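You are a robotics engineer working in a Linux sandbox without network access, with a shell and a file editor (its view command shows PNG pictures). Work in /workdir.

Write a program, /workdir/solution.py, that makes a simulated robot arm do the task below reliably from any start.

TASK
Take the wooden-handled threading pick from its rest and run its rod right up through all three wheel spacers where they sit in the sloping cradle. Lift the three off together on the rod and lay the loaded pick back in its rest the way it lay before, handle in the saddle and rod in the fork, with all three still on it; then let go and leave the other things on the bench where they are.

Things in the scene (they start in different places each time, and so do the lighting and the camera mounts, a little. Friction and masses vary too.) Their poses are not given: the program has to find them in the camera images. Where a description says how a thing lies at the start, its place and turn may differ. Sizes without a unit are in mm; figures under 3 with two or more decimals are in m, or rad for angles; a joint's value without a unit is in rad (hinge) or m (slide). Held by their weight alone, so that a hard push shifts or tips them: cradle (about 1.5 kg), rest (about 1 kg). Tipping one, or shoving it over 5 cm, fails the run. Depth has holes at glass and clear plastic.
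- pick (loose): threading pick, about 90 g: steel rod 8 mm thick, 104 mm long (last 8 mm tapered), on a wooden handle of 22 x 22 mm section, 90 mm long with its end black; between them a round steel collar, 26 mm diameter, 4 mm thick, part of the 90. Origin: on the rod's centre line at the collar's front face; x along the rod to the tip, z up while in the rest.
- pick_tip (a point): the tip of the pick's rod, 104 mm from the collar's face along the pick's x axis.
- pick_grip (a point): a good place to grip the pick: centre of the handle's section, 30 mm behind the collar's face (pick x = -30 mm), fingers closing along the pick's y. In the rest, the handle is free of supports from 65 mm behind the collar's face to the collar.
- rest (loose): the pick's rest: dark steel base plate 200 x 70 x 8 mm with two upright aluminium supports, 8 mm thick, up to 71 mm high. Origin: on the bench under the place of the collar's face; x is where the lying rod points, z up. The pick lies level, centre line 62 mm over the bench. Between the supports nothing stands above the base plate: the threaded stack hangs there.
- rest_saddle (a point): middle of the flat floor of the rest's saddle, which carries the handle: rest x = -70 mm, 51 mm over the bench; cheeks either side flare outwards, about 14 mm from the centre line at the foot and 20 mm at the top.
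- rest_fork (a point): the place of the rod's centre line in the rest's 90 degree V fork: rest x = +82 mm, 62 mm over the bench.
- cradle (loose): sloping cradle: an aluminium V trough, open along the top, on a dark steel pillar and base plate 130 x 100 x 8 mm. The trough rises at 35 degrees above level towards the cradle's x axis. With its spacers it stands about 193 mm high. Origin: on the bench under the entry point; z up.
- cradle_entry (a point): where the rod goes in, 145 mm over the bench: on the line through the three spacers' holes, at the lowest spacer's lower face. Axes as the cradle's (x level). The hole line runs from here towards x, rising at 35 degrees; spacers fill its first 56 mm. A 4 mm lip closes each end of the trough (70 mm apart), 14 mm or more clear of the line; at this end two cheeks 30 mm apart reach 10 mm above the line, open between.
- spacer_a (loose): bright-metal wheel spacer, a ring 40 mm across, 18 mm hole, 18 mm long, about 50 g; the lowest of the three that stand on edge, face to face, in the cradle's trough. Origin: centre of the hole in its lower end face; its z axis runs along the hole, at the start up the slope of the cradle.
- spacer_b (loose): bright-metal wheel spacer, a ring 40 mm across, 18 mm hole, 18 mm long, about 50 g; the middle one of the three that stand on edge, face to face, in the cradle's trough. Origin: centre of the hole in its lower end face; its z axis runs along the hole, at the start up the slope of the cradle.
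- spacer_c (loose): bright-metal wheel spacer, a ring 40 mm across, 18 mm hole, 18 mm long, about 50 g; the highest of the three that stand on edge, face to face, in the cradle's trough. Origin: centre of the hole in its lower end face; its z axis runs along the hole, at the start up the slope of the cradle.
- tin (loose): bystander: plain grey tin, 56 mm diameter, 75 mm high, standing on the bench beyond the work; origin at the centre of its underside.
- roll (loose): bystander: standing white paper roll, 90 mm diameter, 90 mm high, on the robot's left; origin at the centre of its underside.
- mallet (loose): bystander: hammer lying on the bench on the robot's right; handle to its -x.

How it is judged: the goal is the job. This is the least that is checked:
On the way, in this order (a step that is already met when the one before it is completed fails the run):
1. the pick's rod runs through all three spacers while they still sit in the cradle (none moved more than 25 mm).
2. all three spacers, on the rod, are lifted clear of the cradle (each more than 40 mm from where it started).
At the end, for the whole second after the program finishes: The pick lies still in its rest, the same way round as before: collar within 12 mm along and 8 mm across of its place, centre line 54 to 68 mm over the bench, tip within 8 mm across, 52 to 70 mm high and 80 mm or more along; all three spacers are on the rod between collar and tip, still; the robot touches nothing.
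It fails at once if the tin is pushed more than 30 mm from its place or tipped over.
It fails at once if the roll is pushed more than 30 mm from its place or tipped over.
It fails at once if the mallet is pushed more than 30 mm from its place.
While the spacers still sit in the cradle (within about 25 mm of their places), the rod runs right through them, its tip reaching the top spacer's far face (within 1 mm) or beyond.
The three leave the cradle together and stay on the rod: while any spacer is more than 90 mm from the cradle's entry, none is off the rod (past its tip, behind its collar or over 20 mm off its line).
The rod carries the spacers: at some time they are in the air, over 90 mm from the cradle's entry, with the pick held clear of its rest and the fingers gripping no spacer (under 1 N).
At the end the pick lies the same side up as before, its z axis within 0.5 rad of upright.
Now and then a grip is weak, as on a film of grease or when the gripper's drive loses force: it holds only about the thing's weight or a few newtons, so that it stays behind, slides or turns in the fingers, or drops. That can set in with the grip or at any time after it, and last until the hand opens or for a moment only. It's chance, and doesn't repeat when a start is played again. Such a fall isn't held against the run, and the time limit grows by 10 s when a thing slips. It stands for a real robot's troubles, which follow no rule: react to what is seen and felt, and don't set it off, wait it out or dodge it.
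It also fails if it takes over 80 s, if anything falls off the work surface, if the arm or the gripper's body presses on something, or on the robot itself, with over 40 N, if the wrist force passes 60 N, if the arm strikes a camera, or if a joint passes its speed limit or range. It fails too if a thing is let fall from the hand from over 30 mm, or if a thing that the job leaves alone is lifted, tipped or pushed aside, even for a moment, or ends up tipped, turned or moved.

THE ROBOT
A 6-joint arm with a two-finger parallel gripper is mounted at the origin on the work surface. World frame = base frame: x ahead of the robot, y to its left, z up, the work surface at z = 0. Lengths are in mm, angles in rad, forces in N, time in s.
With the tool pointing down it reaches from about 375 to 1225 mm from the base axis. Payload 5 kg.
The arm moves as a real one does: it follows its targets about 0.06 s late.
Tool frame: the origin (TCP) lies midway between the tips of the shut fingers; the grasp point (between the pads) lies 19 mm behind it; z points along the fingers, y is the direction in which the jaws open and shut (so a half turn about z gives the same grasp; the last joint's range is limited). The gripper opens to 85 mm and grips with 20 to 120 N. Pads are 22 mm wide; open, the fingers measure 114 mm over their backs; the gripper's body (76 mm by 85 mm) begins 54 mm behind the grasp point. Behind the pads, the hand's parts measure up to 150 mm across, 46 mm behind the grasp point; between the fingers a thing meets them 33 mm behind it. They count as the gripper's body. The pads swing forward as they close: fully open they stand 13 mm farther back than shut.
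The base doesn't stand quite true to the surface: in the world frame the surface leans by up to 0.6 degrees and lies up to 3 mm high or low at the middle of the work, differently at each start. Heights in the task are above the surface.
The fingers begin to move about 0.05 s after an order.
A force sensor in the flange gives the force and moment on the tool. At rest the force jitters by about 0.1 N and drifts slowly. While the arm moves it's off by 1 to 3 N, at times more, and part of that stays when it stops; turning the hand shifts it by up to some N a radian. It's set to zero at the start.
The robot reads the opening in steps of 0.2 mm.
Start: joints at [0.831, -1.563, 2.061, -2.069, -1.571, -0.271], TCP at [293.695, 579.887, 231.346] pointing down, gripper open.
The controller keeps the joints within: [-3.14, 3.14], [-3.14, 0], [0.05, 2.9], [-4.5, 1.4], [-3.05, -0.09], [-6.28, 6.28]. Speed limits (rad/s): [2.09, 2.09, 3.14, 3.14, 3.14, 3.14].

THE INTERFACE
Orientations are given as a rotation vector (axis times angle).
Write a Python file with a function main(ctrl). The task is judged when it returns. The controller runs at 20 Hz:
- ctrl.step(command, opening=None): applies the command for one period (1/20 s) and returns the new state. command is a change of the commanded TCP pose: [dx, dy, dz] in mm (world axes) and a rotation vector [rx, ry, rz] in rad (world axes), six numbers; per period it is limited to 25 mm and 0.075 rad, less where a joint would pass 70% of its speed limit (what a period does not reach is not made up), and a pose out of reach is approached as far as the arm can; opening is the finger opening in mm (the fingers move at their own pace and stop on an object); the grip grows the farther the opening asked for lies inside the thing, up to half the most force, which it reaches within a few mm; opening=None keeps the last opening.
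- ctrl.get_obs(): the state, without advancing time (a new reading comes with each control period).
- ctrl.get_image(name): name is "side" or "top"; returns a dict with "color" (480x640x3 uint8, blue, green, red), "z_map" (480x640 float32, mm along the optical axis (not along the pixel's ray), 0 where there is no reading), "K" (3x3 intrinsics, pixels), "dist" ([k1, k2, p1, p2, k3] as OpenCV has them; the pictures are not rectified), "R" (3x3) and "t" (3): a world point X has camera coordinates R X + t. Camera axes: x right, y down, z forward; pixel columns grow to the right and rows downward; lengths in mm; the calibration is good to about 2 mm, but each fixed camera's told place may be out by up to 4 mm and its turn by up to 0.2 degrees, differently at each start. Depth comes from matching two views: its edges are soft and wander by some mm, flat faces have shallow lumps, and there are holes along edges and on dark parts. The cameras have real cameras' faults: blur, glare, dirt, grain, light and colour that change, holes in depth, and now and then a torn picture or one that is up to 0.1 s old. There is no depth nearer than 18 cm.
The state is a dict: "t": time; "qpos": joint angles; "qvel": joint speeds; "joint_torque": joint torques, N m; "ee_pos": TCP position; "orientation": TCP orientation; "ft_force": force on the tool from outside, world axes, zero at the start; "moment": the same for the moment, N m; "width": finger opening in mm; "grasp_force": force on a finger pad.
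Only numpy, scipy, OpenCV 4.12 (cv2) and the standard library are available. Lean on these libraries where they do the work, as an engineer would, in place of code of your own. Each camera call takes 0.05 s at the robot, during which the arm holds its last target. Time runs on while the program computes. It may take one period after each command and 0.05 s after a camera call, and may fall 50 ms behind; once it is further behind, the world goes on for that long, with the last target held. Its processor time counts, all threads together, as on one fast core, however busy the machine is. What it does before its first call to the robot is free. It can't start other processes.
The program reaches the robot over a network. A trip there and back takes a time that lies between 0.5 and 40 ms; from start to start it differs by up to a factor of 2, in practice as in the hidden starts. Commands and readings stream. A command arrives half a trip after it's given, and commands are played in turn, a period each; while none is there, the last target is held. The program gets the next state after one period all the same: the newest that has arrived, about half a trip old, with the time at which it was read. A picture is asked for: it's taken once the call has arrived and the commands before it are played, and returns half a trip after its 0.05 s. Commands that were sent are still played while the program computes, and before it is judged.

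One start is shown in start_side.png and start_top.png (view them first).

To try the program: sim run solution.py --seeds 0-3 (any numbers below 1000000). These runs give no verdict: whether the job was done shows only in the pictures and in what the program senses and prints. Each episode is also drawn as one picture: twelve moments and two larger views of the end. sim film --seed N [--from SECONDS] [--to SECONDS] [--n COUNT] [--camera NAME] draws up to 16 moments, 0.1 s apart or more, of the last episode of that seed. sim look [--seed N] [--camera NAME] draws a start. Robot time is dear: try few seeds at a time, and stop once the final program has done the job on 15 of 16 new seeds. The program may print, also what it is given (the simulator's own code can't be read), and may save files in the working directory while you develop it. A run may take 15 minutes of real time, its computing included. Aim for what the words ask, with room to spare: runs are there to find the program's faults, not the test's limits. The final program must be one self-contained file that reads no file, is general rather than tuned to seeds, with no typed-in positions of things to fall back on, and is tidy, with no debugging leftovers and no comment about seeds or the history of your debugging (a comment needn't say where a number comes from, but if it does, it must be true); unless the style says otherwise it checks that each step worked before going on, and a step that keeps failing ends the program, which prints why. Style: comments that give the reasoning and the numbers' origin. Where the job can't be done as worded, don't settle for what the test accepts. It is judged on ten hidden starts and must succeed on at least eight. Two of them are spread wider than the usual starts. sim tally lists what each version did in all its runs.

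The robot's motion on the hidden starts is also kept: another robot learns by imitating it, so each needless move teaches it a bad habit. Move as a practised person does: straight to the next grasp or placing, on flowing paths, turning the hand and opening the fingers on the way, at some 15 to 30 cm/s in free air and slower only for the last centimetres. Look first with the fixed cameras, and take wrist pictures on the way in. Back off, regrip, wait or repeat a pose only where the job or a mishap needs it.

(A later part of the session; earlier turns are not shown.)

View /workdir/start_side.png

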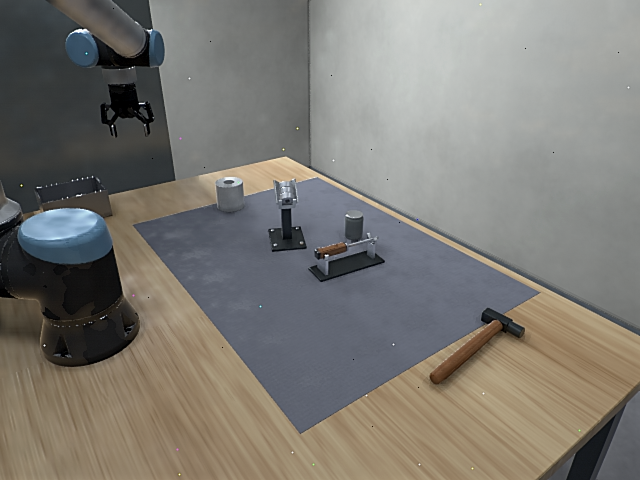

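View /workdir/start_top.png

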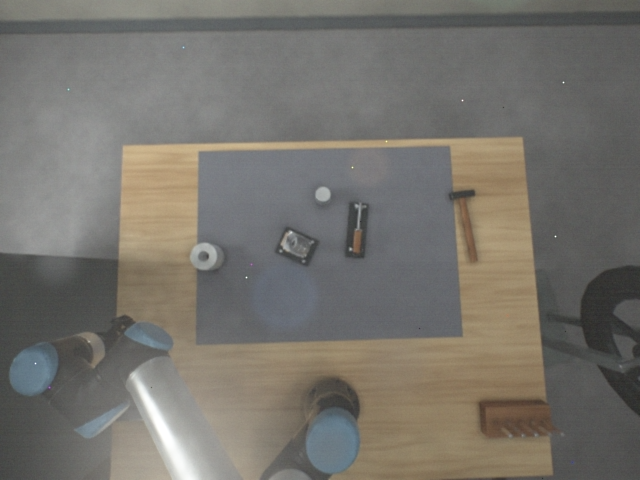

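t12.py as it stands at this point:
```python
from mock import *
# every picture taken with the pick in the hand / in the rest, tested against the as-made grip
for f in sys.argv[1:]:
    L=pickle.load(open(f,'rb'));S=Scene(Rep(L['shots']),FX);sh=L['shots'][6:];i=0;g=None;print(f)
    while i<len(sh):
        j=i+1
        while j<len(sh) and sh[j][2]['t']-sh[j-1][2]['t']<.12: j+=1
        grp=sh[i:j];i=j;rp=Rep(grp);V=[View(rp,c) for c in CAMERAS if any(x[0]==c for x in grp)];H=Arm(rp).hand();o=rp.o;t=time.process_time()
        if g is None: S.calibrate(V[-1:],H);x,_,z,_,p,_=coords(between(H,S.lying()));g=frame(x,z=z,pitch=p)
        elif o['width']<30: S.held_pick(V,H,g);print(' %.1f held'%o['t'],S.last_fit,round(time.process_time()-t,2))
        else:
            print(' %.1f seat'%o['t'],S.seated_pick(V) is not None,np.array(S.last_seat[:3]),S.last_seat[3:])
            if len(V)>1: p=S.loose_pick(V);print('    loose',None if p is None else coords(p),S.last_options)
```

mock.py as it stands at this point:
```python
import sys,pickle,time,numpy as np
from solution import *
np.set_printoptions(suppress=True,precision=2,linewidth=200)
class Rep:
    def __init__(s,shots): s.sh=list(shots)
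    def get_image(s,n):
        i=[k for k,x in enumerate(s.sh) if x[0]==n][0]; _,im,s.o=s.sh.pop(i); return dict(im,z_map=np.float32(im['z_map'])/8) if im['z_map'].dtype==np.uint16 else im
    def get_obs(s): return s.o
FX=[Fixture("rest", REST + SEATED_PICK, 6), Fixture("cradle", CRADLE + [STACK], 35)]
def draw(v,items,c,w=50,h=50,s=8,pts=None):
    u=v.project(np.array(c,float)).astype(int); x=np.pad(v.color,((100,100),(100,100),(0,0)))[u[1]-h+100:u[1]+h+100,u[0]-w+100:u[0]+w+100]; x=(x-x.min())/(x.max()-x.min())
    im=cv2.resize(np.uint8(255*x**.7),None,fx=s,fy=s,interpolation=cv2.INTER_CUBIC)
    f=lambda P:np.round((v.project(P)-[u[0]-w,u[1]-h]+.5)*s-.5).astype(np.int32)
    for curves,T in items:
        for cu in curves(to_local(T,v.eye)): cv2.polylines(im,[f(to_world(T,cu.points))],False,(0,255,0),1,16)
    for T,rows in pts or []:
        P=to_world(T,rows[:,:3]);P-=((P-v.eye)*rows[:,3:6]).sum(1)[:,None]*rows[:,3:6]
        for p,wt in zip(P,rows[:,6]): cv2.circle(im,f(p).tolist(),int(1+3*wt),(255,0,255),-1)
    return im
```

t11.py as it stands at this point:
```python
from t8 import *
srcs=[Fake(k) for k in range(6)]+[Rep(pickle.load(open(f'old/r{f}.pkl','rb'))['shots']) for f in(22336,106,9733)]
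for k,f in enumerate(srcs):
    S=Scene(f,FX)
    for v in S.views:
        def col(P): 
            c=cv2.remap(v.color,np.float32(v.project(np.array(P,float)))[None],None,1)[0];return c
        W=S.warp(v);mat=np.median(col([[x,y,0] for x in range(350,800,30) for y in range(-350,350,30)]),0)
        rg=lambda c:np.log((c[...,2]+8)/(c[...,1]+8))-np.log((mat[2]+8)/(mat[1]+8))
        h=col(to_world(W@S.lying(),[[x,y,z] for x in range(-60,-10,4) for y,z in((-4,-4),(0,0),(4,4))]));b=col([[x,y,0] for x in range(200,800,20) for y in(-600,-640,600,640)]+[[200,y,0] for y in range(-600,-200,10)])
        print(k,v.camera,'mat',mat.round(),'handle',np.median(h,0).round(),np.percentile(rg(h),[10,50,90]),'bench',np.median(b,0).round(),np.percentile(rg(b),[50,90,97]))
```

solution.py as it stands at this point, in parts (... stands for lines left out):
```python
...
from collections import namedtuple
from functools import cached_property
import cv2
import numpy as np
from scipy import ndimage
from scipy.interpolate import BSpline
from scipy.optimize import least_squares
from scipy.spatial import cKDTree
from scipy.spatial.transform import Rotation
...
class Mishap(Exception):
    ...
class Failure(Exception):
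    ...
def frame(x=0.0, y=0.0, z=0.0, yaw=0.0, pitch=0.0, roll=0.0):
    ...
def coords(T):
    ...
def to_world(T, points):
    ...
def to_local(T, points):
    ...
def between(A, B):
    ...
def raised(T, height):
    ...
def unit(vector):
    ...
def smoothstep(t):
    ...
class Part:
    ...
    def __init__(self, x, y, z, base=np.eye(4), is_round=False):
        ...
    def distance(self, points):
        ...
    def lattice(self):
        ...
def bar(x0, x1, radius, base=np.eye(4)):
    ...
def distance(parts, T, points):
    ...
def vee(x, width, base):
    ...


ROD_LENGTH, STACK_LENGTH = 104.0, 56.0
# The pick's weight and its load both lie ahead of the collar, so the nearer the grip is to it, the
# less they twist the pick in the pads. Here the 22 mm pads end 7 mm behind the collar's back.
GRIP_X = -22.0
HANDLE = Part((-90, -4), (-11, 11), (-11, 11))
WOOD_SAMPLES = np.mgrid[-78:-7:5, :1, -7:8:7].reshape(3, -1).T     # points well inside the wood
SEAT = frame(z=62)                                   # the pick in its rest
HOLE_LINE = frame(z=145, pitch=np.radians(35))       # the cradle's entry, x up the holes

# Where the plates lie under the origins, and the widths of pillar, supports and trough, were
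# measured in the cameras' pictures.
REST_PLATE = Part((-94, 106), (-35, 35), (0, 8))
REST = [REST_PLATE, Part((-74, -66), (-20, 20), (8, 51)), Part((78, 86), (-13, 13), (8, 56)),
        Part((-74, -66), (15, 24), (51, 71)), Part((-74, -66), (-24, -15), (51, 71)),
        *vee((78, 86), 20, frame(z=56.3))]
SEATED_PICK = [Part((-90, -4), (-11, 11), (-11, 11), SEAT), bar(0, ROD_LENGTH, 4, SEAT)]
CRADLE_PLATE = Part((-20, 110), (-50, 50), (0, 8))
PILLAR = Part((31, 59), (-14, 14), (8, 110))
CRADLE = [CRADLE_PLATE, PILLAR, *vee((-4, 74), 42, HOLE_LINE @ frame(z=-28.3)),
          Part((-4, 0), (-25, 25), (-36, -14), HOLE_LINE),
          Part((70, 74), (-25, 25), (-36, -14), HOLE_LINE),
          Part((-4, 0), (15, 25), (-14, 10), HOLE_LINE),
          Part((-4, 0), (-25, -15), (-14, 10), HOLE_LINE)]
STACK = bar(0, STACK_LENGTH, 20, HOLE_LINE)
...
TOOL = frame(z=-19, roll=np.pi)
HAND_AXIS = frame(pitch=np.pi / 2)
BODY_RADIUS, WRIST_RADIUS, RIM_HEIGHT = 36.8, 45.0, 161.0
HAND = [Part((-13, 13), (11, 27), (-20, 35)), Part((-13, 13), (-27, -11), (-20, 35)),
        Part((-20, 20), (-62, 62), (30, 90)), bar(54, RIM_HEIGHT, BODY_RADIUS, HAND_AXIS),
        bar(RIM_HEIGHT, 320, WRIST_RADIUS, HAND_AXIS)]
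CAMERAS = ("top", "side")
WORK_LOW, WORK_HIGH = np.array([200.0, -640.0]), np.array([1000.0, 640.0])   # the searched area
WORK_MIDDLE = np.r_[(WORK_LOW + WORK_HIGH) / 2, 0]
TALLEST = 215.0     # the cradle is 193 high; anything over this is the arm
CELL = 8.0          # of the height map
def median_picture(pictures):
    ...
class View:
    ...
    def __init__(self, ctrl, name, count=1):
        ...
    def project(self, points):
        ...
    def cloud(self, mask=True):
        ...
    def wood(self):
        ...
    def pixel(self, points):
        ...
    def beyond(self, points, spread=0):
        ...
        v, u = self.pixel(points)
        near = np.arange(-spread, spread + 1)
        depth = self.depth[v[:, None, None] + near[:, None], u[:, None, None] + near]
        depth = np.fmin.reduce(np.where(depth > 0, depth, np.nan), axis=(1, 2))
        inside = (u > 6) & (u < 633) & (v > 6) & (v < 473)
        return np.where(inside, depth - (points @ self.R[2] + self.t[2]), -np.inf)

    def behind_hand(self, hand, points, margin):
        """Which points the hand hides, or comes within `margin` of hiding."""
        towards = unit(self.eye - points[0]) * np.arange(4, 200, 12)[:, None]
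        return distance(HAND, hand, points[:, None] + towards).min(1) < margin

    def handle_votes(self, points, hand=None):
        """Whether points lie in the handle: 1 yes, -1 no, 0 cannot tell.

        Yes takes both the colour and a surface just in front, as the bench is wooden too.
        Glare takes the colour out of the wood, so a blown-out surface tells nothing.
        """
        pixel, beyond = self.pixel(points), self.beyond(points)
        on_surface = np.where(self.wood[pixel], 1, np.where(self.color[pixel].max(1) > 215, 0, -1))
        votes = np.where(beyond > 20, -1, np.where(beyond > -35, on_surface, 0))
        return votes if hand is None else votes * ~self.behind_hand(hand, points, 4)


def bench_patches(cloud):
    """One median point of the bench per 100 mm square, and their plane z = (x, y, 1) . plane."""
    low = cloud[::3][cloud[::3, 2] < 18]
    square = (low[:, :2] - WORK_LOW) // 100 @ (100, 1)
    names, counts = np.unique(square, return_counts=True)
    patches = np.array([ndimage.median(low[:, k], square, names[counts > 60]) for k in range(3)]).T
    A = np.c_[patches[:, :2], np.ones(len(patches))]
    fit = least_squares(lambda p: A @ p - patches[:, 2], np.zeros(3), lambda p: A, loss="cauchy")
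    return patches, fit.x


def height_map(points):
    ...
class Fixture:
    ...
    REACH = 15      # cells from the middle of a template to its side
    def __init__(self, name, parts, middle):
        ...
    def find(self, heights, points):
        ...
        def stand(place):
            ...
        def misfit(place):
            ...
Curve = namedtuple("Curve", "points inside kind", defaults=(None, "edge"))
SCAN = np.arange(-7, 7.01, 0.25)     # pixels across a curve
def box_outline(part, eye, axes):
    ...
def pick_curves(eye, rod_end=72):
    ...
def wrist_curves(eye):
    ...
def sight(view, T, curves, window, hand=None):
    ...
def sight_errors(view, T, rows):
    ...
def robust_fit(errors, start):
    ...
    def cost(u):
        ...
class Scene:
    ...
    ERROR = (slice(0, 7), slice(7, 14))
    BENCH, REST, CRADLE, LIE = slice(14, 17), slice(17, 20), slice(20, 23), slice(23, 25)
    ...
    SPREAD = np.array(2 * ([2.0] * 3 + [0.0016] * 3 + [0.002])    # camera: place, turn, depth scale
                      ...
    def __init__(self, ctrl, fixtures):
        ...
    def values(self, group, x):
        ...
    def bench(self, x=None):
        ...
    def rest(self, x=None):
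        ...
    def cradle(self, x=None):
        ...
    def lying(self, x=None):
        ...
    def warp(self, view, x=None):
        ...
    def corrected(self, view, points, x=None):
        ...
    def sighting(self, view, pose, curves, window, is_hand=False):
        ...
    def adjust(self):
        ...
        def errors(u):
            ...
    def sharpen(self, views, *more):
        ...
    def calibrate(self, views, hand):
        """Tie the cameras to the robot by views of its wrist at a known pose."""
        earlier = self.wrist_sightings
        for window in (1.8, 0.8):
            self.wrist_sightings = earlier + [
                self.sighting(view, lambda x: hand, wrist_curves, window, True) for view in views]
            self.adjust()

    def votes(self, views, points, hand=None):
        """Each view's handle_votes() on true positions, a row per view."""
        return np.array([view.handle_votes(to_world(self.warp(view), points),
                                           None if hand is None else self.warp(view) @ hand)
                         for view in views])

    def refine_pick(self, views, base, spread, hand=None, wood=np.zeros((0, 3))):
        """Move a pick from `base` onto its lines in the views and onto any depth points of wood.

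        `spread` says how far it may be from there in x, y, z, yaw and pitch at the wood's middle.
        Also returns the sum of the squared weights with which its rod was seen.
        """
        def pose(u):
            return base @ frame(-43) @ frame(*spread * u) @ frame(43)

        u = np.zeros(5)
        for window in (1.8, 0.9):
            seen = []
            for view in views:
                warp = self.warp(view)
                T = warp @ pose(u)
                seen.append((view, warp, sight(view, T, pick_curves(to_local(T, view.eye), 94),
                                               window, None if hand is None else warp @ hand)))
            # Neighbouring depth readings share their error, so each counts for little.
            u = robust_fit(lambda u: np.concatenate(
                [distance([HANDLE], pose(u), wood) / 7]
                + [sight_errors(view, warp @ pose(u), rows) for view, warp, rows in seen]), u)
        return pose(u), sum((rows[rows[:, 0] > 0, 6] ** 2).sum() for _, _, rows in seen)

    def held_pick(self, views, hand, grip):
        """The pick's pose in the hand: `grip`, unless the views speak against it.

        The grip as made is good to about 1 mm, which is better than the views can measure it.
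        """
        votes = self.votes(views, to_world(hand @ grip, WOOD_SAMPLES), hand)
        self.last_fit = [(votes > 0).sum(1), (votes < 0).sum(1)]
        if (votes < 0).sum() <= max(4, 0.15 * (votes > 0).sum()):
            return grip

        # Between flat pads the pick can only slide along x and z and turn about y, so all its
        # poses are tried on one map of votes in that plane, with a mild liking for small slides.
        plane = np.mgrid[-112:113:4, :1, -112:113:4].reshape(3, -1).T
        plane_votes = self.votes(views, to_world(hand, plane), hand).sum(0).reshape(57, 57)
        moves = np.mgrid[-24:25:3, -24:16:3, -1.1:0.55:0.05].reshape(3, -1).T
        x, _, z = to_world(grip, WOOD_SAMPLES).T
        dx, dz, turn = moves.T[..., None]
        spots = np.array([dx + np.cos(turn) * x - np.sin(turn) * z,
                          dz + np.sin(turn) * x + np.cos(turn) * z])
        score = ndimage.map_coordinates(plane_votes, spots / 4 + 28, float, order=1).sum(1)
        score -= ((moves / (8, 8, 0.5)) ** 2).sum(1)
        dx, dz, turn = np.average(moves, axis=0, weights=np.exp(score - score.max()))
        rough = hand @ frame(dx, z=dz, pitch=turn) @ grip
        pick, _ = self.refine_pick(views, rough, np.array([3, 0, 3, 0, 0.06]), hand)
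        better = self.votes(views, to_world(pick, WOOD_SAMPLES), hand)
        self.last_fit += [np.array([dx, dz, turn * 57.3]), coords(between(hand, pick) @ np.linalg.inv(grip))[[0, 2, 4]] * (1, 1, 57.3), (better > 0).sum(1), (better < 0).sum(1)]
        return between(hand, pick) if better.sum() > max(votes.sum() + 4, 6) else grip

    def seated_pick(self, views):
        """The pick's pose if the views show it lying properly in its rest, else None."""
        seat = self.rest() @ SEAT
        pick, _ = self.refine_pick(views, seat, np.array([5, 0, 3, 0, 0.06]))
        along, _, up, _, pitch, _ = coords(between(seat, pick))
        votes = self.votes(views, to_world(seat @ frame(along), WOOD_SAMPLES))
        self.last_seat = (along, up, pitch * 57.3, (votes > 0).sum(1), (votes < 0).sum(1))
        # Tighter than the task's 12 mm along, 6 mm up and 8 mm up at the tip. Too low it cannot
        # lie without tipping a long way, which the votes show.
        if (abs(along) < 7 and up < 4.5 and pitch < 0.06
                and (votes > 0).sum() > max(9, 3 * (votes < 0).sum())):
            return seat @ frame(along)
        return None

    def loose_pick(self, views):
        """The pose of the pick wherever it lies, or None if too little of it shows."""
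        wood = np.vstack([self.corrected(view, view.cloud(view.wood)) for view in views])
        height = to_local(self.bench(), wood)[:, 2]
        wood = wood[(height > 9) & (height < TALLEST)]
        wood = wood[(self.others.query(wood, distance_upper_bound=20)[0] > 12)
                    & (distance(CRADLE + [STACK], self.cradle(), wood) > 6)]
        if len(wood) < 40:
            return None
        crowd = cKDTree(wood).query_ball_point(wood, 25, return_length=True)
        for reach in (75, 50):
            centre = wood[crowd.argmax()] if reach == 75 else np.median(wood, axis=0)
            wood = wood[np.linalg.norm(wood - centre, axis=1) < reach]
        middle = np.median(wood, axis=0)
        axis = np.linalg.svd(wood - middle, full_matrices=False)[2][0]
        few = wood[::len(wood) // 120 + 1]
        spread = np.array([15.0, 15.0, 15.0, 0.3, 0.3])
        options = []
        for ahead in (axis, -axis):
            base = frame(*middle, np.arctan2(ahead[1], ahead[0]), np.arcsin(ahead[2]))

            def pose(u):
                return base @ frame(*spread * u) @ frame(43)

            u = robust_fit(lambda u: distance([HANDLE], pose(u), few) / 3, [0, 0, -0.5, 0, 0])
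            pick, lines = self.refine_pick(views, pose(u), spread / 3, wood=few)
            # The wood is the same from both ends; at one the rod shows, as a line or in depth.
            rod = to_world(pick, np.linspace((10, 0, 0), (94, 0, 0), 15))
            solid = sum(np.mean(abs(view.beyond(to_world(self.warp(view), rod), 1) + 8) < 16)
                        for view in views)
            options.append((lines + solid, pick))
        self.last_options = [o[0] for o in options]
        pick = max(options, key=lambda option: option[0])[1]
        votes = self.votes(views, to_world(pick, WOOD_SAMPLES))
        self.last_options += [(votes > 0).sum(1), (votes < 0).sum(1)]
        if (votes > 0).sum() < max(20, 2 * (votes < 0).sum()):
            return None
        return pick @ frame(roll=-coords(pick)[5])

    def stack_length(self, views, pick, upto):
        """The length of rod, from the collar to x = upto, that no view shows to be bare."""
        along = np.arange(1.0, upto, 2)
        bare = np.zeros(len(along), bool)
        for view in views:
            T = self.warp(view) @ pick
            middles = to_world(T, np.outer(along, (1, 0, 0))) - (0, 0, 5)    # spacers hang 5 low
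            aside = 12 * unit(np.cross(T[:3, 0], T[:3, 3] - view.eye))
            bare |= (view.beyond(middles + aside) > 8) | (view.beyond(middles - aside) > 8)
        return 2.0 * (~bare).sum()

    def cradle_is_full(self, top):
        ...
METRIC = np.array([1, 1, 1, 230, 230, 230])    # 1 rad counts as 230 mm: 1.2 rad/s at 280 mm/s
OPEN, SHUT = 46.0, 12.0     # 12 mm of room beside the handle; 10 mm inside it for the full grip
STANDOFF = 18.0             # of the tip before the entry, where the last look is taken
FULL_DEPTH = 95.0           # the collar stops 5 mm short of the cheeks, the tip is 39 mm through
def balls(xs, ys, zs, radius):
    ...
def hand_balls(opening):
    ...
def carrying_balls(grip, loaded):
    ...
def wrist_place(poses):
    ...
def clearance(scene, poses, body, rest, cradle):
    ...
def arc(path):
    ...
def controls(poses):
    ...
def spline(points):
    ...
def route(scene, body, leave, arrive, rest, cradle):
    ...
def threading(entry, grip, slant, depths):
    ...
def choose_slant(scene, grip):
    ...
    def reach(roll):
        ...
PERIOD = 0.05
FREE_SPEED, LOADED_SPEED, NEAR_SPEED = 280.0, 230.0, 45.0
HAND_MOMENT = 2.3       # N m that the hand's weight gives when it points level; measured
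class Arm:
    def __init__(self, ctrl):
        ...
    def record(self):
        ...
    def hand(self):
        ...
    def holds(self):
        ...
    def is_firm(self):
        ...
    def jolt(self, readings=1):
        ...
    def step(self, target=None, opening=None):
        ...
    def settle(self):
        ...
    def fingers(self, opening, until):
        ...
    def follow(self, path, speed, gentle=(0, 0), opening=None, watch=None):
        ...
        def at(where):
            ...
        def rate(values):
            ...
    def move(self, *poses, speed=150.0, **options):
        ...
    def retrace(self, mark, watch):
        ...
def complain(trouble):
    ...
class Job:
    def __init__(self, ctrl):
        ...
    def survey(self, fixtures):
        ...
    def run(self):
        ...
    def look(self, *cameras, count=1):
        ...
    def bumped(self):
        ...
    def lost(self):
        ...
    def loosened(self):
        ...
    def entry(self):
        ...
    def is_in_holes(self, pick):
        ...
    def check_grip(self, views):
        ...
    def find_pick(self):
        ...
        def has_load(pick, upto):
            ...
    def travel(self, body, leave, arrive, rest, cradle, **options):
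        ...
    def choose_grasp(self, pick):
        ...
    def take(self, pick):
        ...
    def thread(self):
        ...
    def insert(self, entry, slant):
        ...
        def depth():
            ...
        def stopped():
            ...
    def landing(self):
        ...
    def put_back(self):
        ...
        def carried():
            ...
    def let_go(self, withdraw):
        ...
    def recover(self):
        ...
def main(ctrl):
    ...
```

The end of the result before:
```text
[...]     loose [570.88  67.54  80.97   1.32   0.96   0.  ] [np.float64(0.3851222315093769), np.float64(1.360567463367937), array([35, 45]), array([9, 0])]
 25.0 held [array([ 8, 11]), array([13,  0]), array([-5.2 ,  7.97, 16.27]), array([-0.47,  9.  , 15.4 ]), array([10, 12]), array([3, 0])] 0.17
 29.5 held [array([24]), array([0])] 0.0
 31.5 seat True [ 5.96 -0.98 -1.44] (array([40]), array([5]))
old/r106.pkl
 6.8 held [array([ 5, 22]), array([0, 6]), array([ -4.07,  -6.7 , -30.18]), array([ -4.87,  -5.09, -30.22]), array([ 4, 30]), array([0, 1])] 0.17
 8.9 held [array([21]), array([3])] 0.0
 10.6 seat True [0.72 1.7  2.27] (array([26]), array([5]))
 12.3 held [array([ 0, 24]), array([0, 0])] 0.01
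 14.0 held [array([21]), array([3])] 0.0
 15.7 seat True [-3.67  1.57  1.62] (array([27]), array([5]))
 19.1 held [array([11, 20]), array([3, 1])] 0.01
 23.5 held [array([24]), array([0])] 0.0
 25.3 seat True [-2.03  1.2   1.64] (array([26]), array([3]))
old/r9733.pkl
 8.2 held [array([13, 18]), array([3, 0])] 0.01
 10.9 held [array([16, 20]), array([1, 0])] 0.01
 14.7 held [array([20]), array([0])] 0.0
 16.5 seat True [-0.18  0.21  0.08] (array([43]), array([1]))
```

```bash
cd /workdir; cat > ed.py <<'E'
s=open('/workdir/solution.py').read()
def rep(a,b):
    global s
    assert s.count(a)==1,(s.count(a),a)
    s=s.replace(a,b)
def span(a,b,new):
    global s
    i=s.index(a);j=s.index(b,i) if b else len(s);s=s[:i]+new+s[j:]
def save(): open('/workdir/solution.py','w').write(s)
E
python3 - <<'E'
from ed import *
span("    def handle_votes(","def bench_patches",'''    def votes(self, points, hand=None):
        """Whether points lie in the wood, and whether on the rod: 1 yes, -1 no, 0 cannot tell."""
        # Wood takes both the colour and a surface just in front, as the bench is wooden too.
        # Glare takes the colour out of it, so a blown-out surface tells nothing.
        pixel, beyond = self.pixel(points), self.beyond(points)
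        wood, glare = self.wood[pixel], self.color[pixel].max(1) > 215
        handle = np.select([beyond > 20, (beyond < -30) & wood, (beyond < -25) | np.isnan(beyond),
                            wood & (beyond < 8), wood | glare], [-1, -1, 0, 1, 0], -1)
        # The thin rod's depth was measured to be drawn up to a fifth of the way to the bench.
        beyond = self.beyond(points, 1)
        rays = points - self.eye
        to_bench = points[:, 2] * np.linalg.norm(rays, axis=1) / -rays[:, 2]
        rod = np.select([beyond > 6 + 0.45 * to_bench, beyond > 4 + 0.2 * to_bench, beyond > -10],
                        [-1, 0, 1], 0)
        return np.array([handle, rod]) * (True if hand is None else ~self.behind_hand(hand, points))


''')
rep('''    def behind_hand(self, hand, points, margin):''','''    def behind_hand(self, hand, points, margin=4.0):''')
rep("WOOD_SAMPLES = np.mgrid[-78:-7:5, :1, -7:8:7].reshape(3, -1).T     # points well inside the wood\n",
'''WOOD_SAMPLES = np.mgrid[-78:-7:5, :1, -7:8:7].reshape(3, -1).T      # well inside the wood
ROD_SAMPLES = np.linspace((12, 0, 0), (96, 0, 0), 22)
''')
span("    def votes(self, views","    def refine_pick",'''    def votes(self, views, points, hand=None):
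        """View.votes() on true positions, indexed by view, wood or rod, and point."""
        return np.array([view.votes(to_world(self.warp(view), points),
                                    None if hand is None else self.warp(view) @ hand)
                         for view in views])

    def tally(self, views, pick, hand=None):
        """The numbers of votes for and against the pick's being at a pose."""
        votes = self.votes(views, to_world(pick, np.vstack([WOOD_SAMPLES, ROD_SAMPLES])), hand)
        votes = np.c_[votes[:, 0, :len(WOOD_SAMPLES)], votes[:, 1, len(WOOD_SAMPLES):]]
        return (votes > 0).sum(), (votes < 0).sum()

''')
span("        votes = self.votes(views, to_world(hand @ grip","    def seated_pick",'''        ayes, noes = self.tally(views, hand @ grip, hand)
        self.last_fit = [int(ayes), int(noes)]
        if noes <= max(4, 0.15 * ayes):
            return grip

        # Between flat pads the pick can only slide along x and z and turn about y, so all its
        # poses are tried on one map of votes in that plane. A no counts more than a yes, or the
        # pose that shows most of itself would win; small moves are liked a little better.
        plane = np.mgrid[-148:149:4, :1, -148:149:4].reshape(3, -1).T
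        votes = self.votes(views, to_world(hand, plane), hand)
        maps = np.where(votes > 0, 0.4, votes).sum(0).reshape(2, 75, 75)
        moves = np.mgrid[-24:25:4, -24:13:4, -1.1:0.55:0.05].reshape(3, -1).T
        dx, dz, turn = moves.T[..., None]
        score = -((moves / (10, 10, 0.7)) ** 2).sum(1)
        for samples, plane_map in zip((WOOD_SAMPLES, ROD_SAMPLES), maps):
            x, _, z = to_world(grip, samples).T
            spots = np.array([dx + np.cos(turn) * x - np.sin(turn) * z,
                              dz + np.sin(turn) * x + np.cos(turn) * z])
            score += ndimage.map_coordinates(plane_map, spots / 4 + 37, order=1).sum(1)
        dx, dz, turn = np.average(moves, axis=0, weights=np.exp(score - score.max()))
        rough = hand @ frame(dx, z=dz, pitch=turn) @ grip
        pick, _ = self.refine_pick(views, rough, np.array([3, 0, 2.5, 0, 0.05]), hand)
        new_ayes, new_noes = self.tally(views, pick, hand)
        self.last_fit += [np.array([dx, dz, turn * 57.3]), coords(between(hand, pick) @ np.linalg.inv(grip))[[0, 2, 4]] * (1, 1, 57.3), int(new_ayes), int(new_noes)]
        is_better = new_noes <= min(noes - 5, noes / 2) and new_ayes > max(8, 0.8 * ayes)
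        return between(hand, pick) if is_better else grip

''')
rep('''        votes = self.votes(views, to_world(seat @ frame(along), WOOD_SAMPLES))
        self.last_seat = (along, up, pitch * 57.3, (votes > 0).sum(1), (votes < 0).sum(1))''','''        ayes, noes = self.tally(views, seat @ frame(along))
        self.last_seat = (along, up, pitch * 57.3, int(ayes), int(noes))''')
rep('''        if (abs(along) < 7 and up < 4.5 and pitch < 0.06
                and (votes > 0).sum() > max(9, 3 * (votes < 0).sum())):''','''        if abs(along) < 7 and up < 4.5 and pitch < 0.06 and ayes > max(12, 3.5 * noes):''')
rep("            rod = to_world(pick, np.linspace((10, 0, 0), (94, 0, 0), 15))","            rod = to_world(pick, ROD_SAMPLES)")
span("        votes = self.votes(views, to_world(pick, WOOD_SAMPLES))\n        self.last_o","    def stack_length",'''        ayes, noes = self.tally(views, pick)
        self.last_options += [int(ayes), int(noes)]
        return pick @ frame(roll=-coords(pick)[5]) if ayes > max(20, 2 * noes) else None

''')
save()
E
python3 t12.py old/r{11572,3729,7871,22336,106,9733}.pkl
cat > t13.py <<'E'
from mock import *
for f,ts in (('11572',[8.5]),('3729',[9.2]),('7871',[5.9,26.6,33]),('22336',[10.2,29.5]),('106',[6.8,19.1,23.5]),('9733',[8.2,10.9,14.7])):
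    L=pickle.load(open(f'old/r{f}.pkl','rb'));S=Scene(Rep(L['shots']),FX);sh=L['shots'][6:]
    rp=Rep(sh);V=[View(rp,'side')];H=Arm(rp).hand();S.calibrate(V,H);x,_,z,_,p,_=coords(between(H,S.lying()));g=frame(x,z=z,pitch=p)
    for t in ts:
        grp=[x for x in sh if abs(x[2]['t']-t)<.2];rp=Rep(grp);V=[View(rp,c) for c in CAMERAS if any(x[0]==c for x in grp)];H=Arm(rp).hand();o=[]
        for dx,dz,dp in((0,0,5),(0,0,10),(0,0,20),(0,6,40),(0,10,0),(10,0,0),(-10,5,15)):
            r=S.held_pick(V,H,frame(dx,z=dz,pitch=np.radians(dp))@g);e=coords(r@np.linalg.inv(g));o.append('%3.0f%3.0f%3.0f'%(e[0],e[2],e[4]*57.3))
        print(f.ljust(5),'%4.1f'%t,len(V),' | '.join(o))
E
python3 t13.py
```

```text
old/r11572.pkl
 8.5 held [56, 4] 0.01
 11.8 held [38, 4] 0.01
 16.9 seat True [-0.46  0.21 -1.16] (45, 3)
    loose [597.63 -49.58  58.43   0.    -0.08   0.  ] [np.float64(0.03864860882675251), np.float64(0.6228841437067218), 43, 3]
old/r3729.pkl
 9.2 held [59, 4] 0.01
 12.4 held [37, 2] 0.01
 18.2 seat True [-0.5   0.07 -1.64] (58, 1)
    loose [ 489.04 -117.04   57.77   -0.23   -0.      0.  ] [np.float64(0.08225289430740718), np.float64(1.9721513052043589), 57, 1]
old/r7871.pkl
 5.9 held [45, 2] 0.01
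 8.6 held [40, 2] 0.01
 10.2 held [19, 10, array([ 3.56, -3.23, 14.59]), array([-1.22, -1.42, 14.96]), 41, 2] 0.13
 11.6 seat False [-0.9   0.13 -0.73] (27, 29)
 14.2 seat False [-0.84 -0.94 -1.  ] (62, 54)
    loose [516.48 306.62  49.57   0.17  -0.36  -0.  ] [np.float64(0.21577230884357923), np.float64(2.057994010384311), 113, 11]
 19.3 held [6, 41, array([ 1.71, -9.27, 20.42]), array([-0.13, -9.52, 21.27]), 24, 4] 0.13
 21.1 seat False [-10.3    0.82  -0.7 ] (49, 7)
 26.6 held [72, 7] 0.01
 33.0 held [22, 0] 0.0
 34.8 seat False [-10.63   1.12  -0.36] (44, 6)
 37.3 seat False [-9.62  1.34 -0.2 ] (96, 7)
    loose [531.74 309.56  65.08   0.15  -0.     0.  ] [np.float64(0.03797798838817783), np.float64(1.8801621658542578), 99, 4]
old/r22336.pkl
 6.9 seat True [-0.16 -1.89 -0.89] (55, 3)
 10.2 held [62, 5] 0.01
 13.4 held [13, 17, array([-15.98, -10.72,  27.66]), array([-16.18, -15.73,  28.52]), 58, 3] 0.21
 17.4 seat False [ 0.38 -1.4  -0.34] (7, 57)
 20.6 seat False [ 1.1  -0.94 -0.15] (10, 118)
    loose [570.88  67.54  80.97   1.32   0.96   0.  ] [np.float64(0.3699707163578617), np.float64(1.4969310997315732), 98, 9]
 25.0 held [22, 12, array([-6.82, 10.18,  5.09]), array([-1.6 ,  6.59,  3.55]), 34, 6] 0.21
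 29.5 held [30, 0] 0.0
 31.5 seat True [ 5.96 -0.98 -1.44] (40, 5)
old/r106.pkl
 6.8 held [43, 8, array([ 1.41,  4.15, -7.69]), array([-1.47, -0.02, -5.27]), 52, 6] 0.22
 8.9 held [37, 4] 0.0
 10.6 seat True [0.72 1.7  2.27] (45, 5)
 12.3 held [32, 12, array([ 1.22, -0.28, -5.47]), array([-5.16,  0.64, -2.97]), 44, 3] 0.2
 14.0 held [30, 7, array([-0.94, -3.55, -2.75]), array([-5.18,  0.91, -3.09]), 34, 7] 0.13
 15.7 seat True [-3.67  1.57  1.62] (48, 5)
 19.1 held [53, 4] 0.01
 23.5 held [32, 0] 0.0
 25.3 seat True [-2.03  1.2   1.64] (30, 3)
old/r9733.pkl
 8.2 held [75, 3] 0.01
 10.9 held [57, 1] 0.01
 14.7 held [21, 0] 0.0
 16.5 seat True [-0.18  0.21  0.08] (44, 1)
11572  8.5 2  -0  0  5 |  -0  0 10 |   3 -1 -2 |   3 -1 -2 |   2 -1 -2 |  10  0 -0 |   2 -1 -2
3729   9.2 2   0  1  0 |   0  1  0 |  -0  2  0 |   0  1  0 |  -0  0 -1 |  10 -0 -0 |  -0  2  0
7871   5.9 2   0 -0  5 |   0  0 10 |   0 -0 20 |  -1  0 -3 |   0 10 -0 |  10  0 -0 | -10  5 15
7871  26.6 2   0 -0  5 |  -2  0  1 |  -2  0  1 |  -2  0  1 |   0 10 -0 |  -1  0  1 |  -2  0  1
7871  33.0 1  -1  0  1 |  -1  0  1 |  -1  0  1 |  -1  0  1 |  -1  0  1 |  10  0 -0 |  -2  0  1
22336 10.2 2   0  0  5 |   0  0 10 |  -0 -0 20 |  -1  2 -0 |  -0 10  0 |  -1  2 -0 | -10  5 15
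22336 29.5 1  -2 -1  0 |  -2 -1  0 |  -2 -1  0 |  -2 -1  0 |  -2 -1  0 |  10  0  0 |  -3 -1 -0
106    6.8 2  -1 -0 -5 |  -1 -0 -5 |  -1 -0 -5 |  -1  0 -5 |  -0 10 -0 |   1 -0 -6 |  -2  0 -5
106   19.1 2   0 -0  5 |   0  0 10 |  -0 -0 20 |  -1  2 -1 |  -0 10 -0 |  10  0 -0 | -10  5 15
106   23.5 1   0 -0  5 |   0  0 10 |  -3  2  1 |  -3  2  1 |  -3  2  1 |  10  0 -0 |  -3  1 -1
9733   8.2 2   2 -0 -1 |   2 -0 -1 |   2 -0 -1 |   2 -0 -1 |   2 -0 -1 |  10  0  0 |   2 -0 -1
9733  10.9 2   0  0  5 |   3  1 -0 |   3  1 -0 |   3  1 -0 |   3  1 -0 |  10  0  0 |   3  1 -0
9733  14.7 1   1 -1 -1 |   2 -1 -1 |   2 -1 -1 |   2 -1 -1 |   2 -1 -1 |  10  0  0 |   1 -1 -1
```

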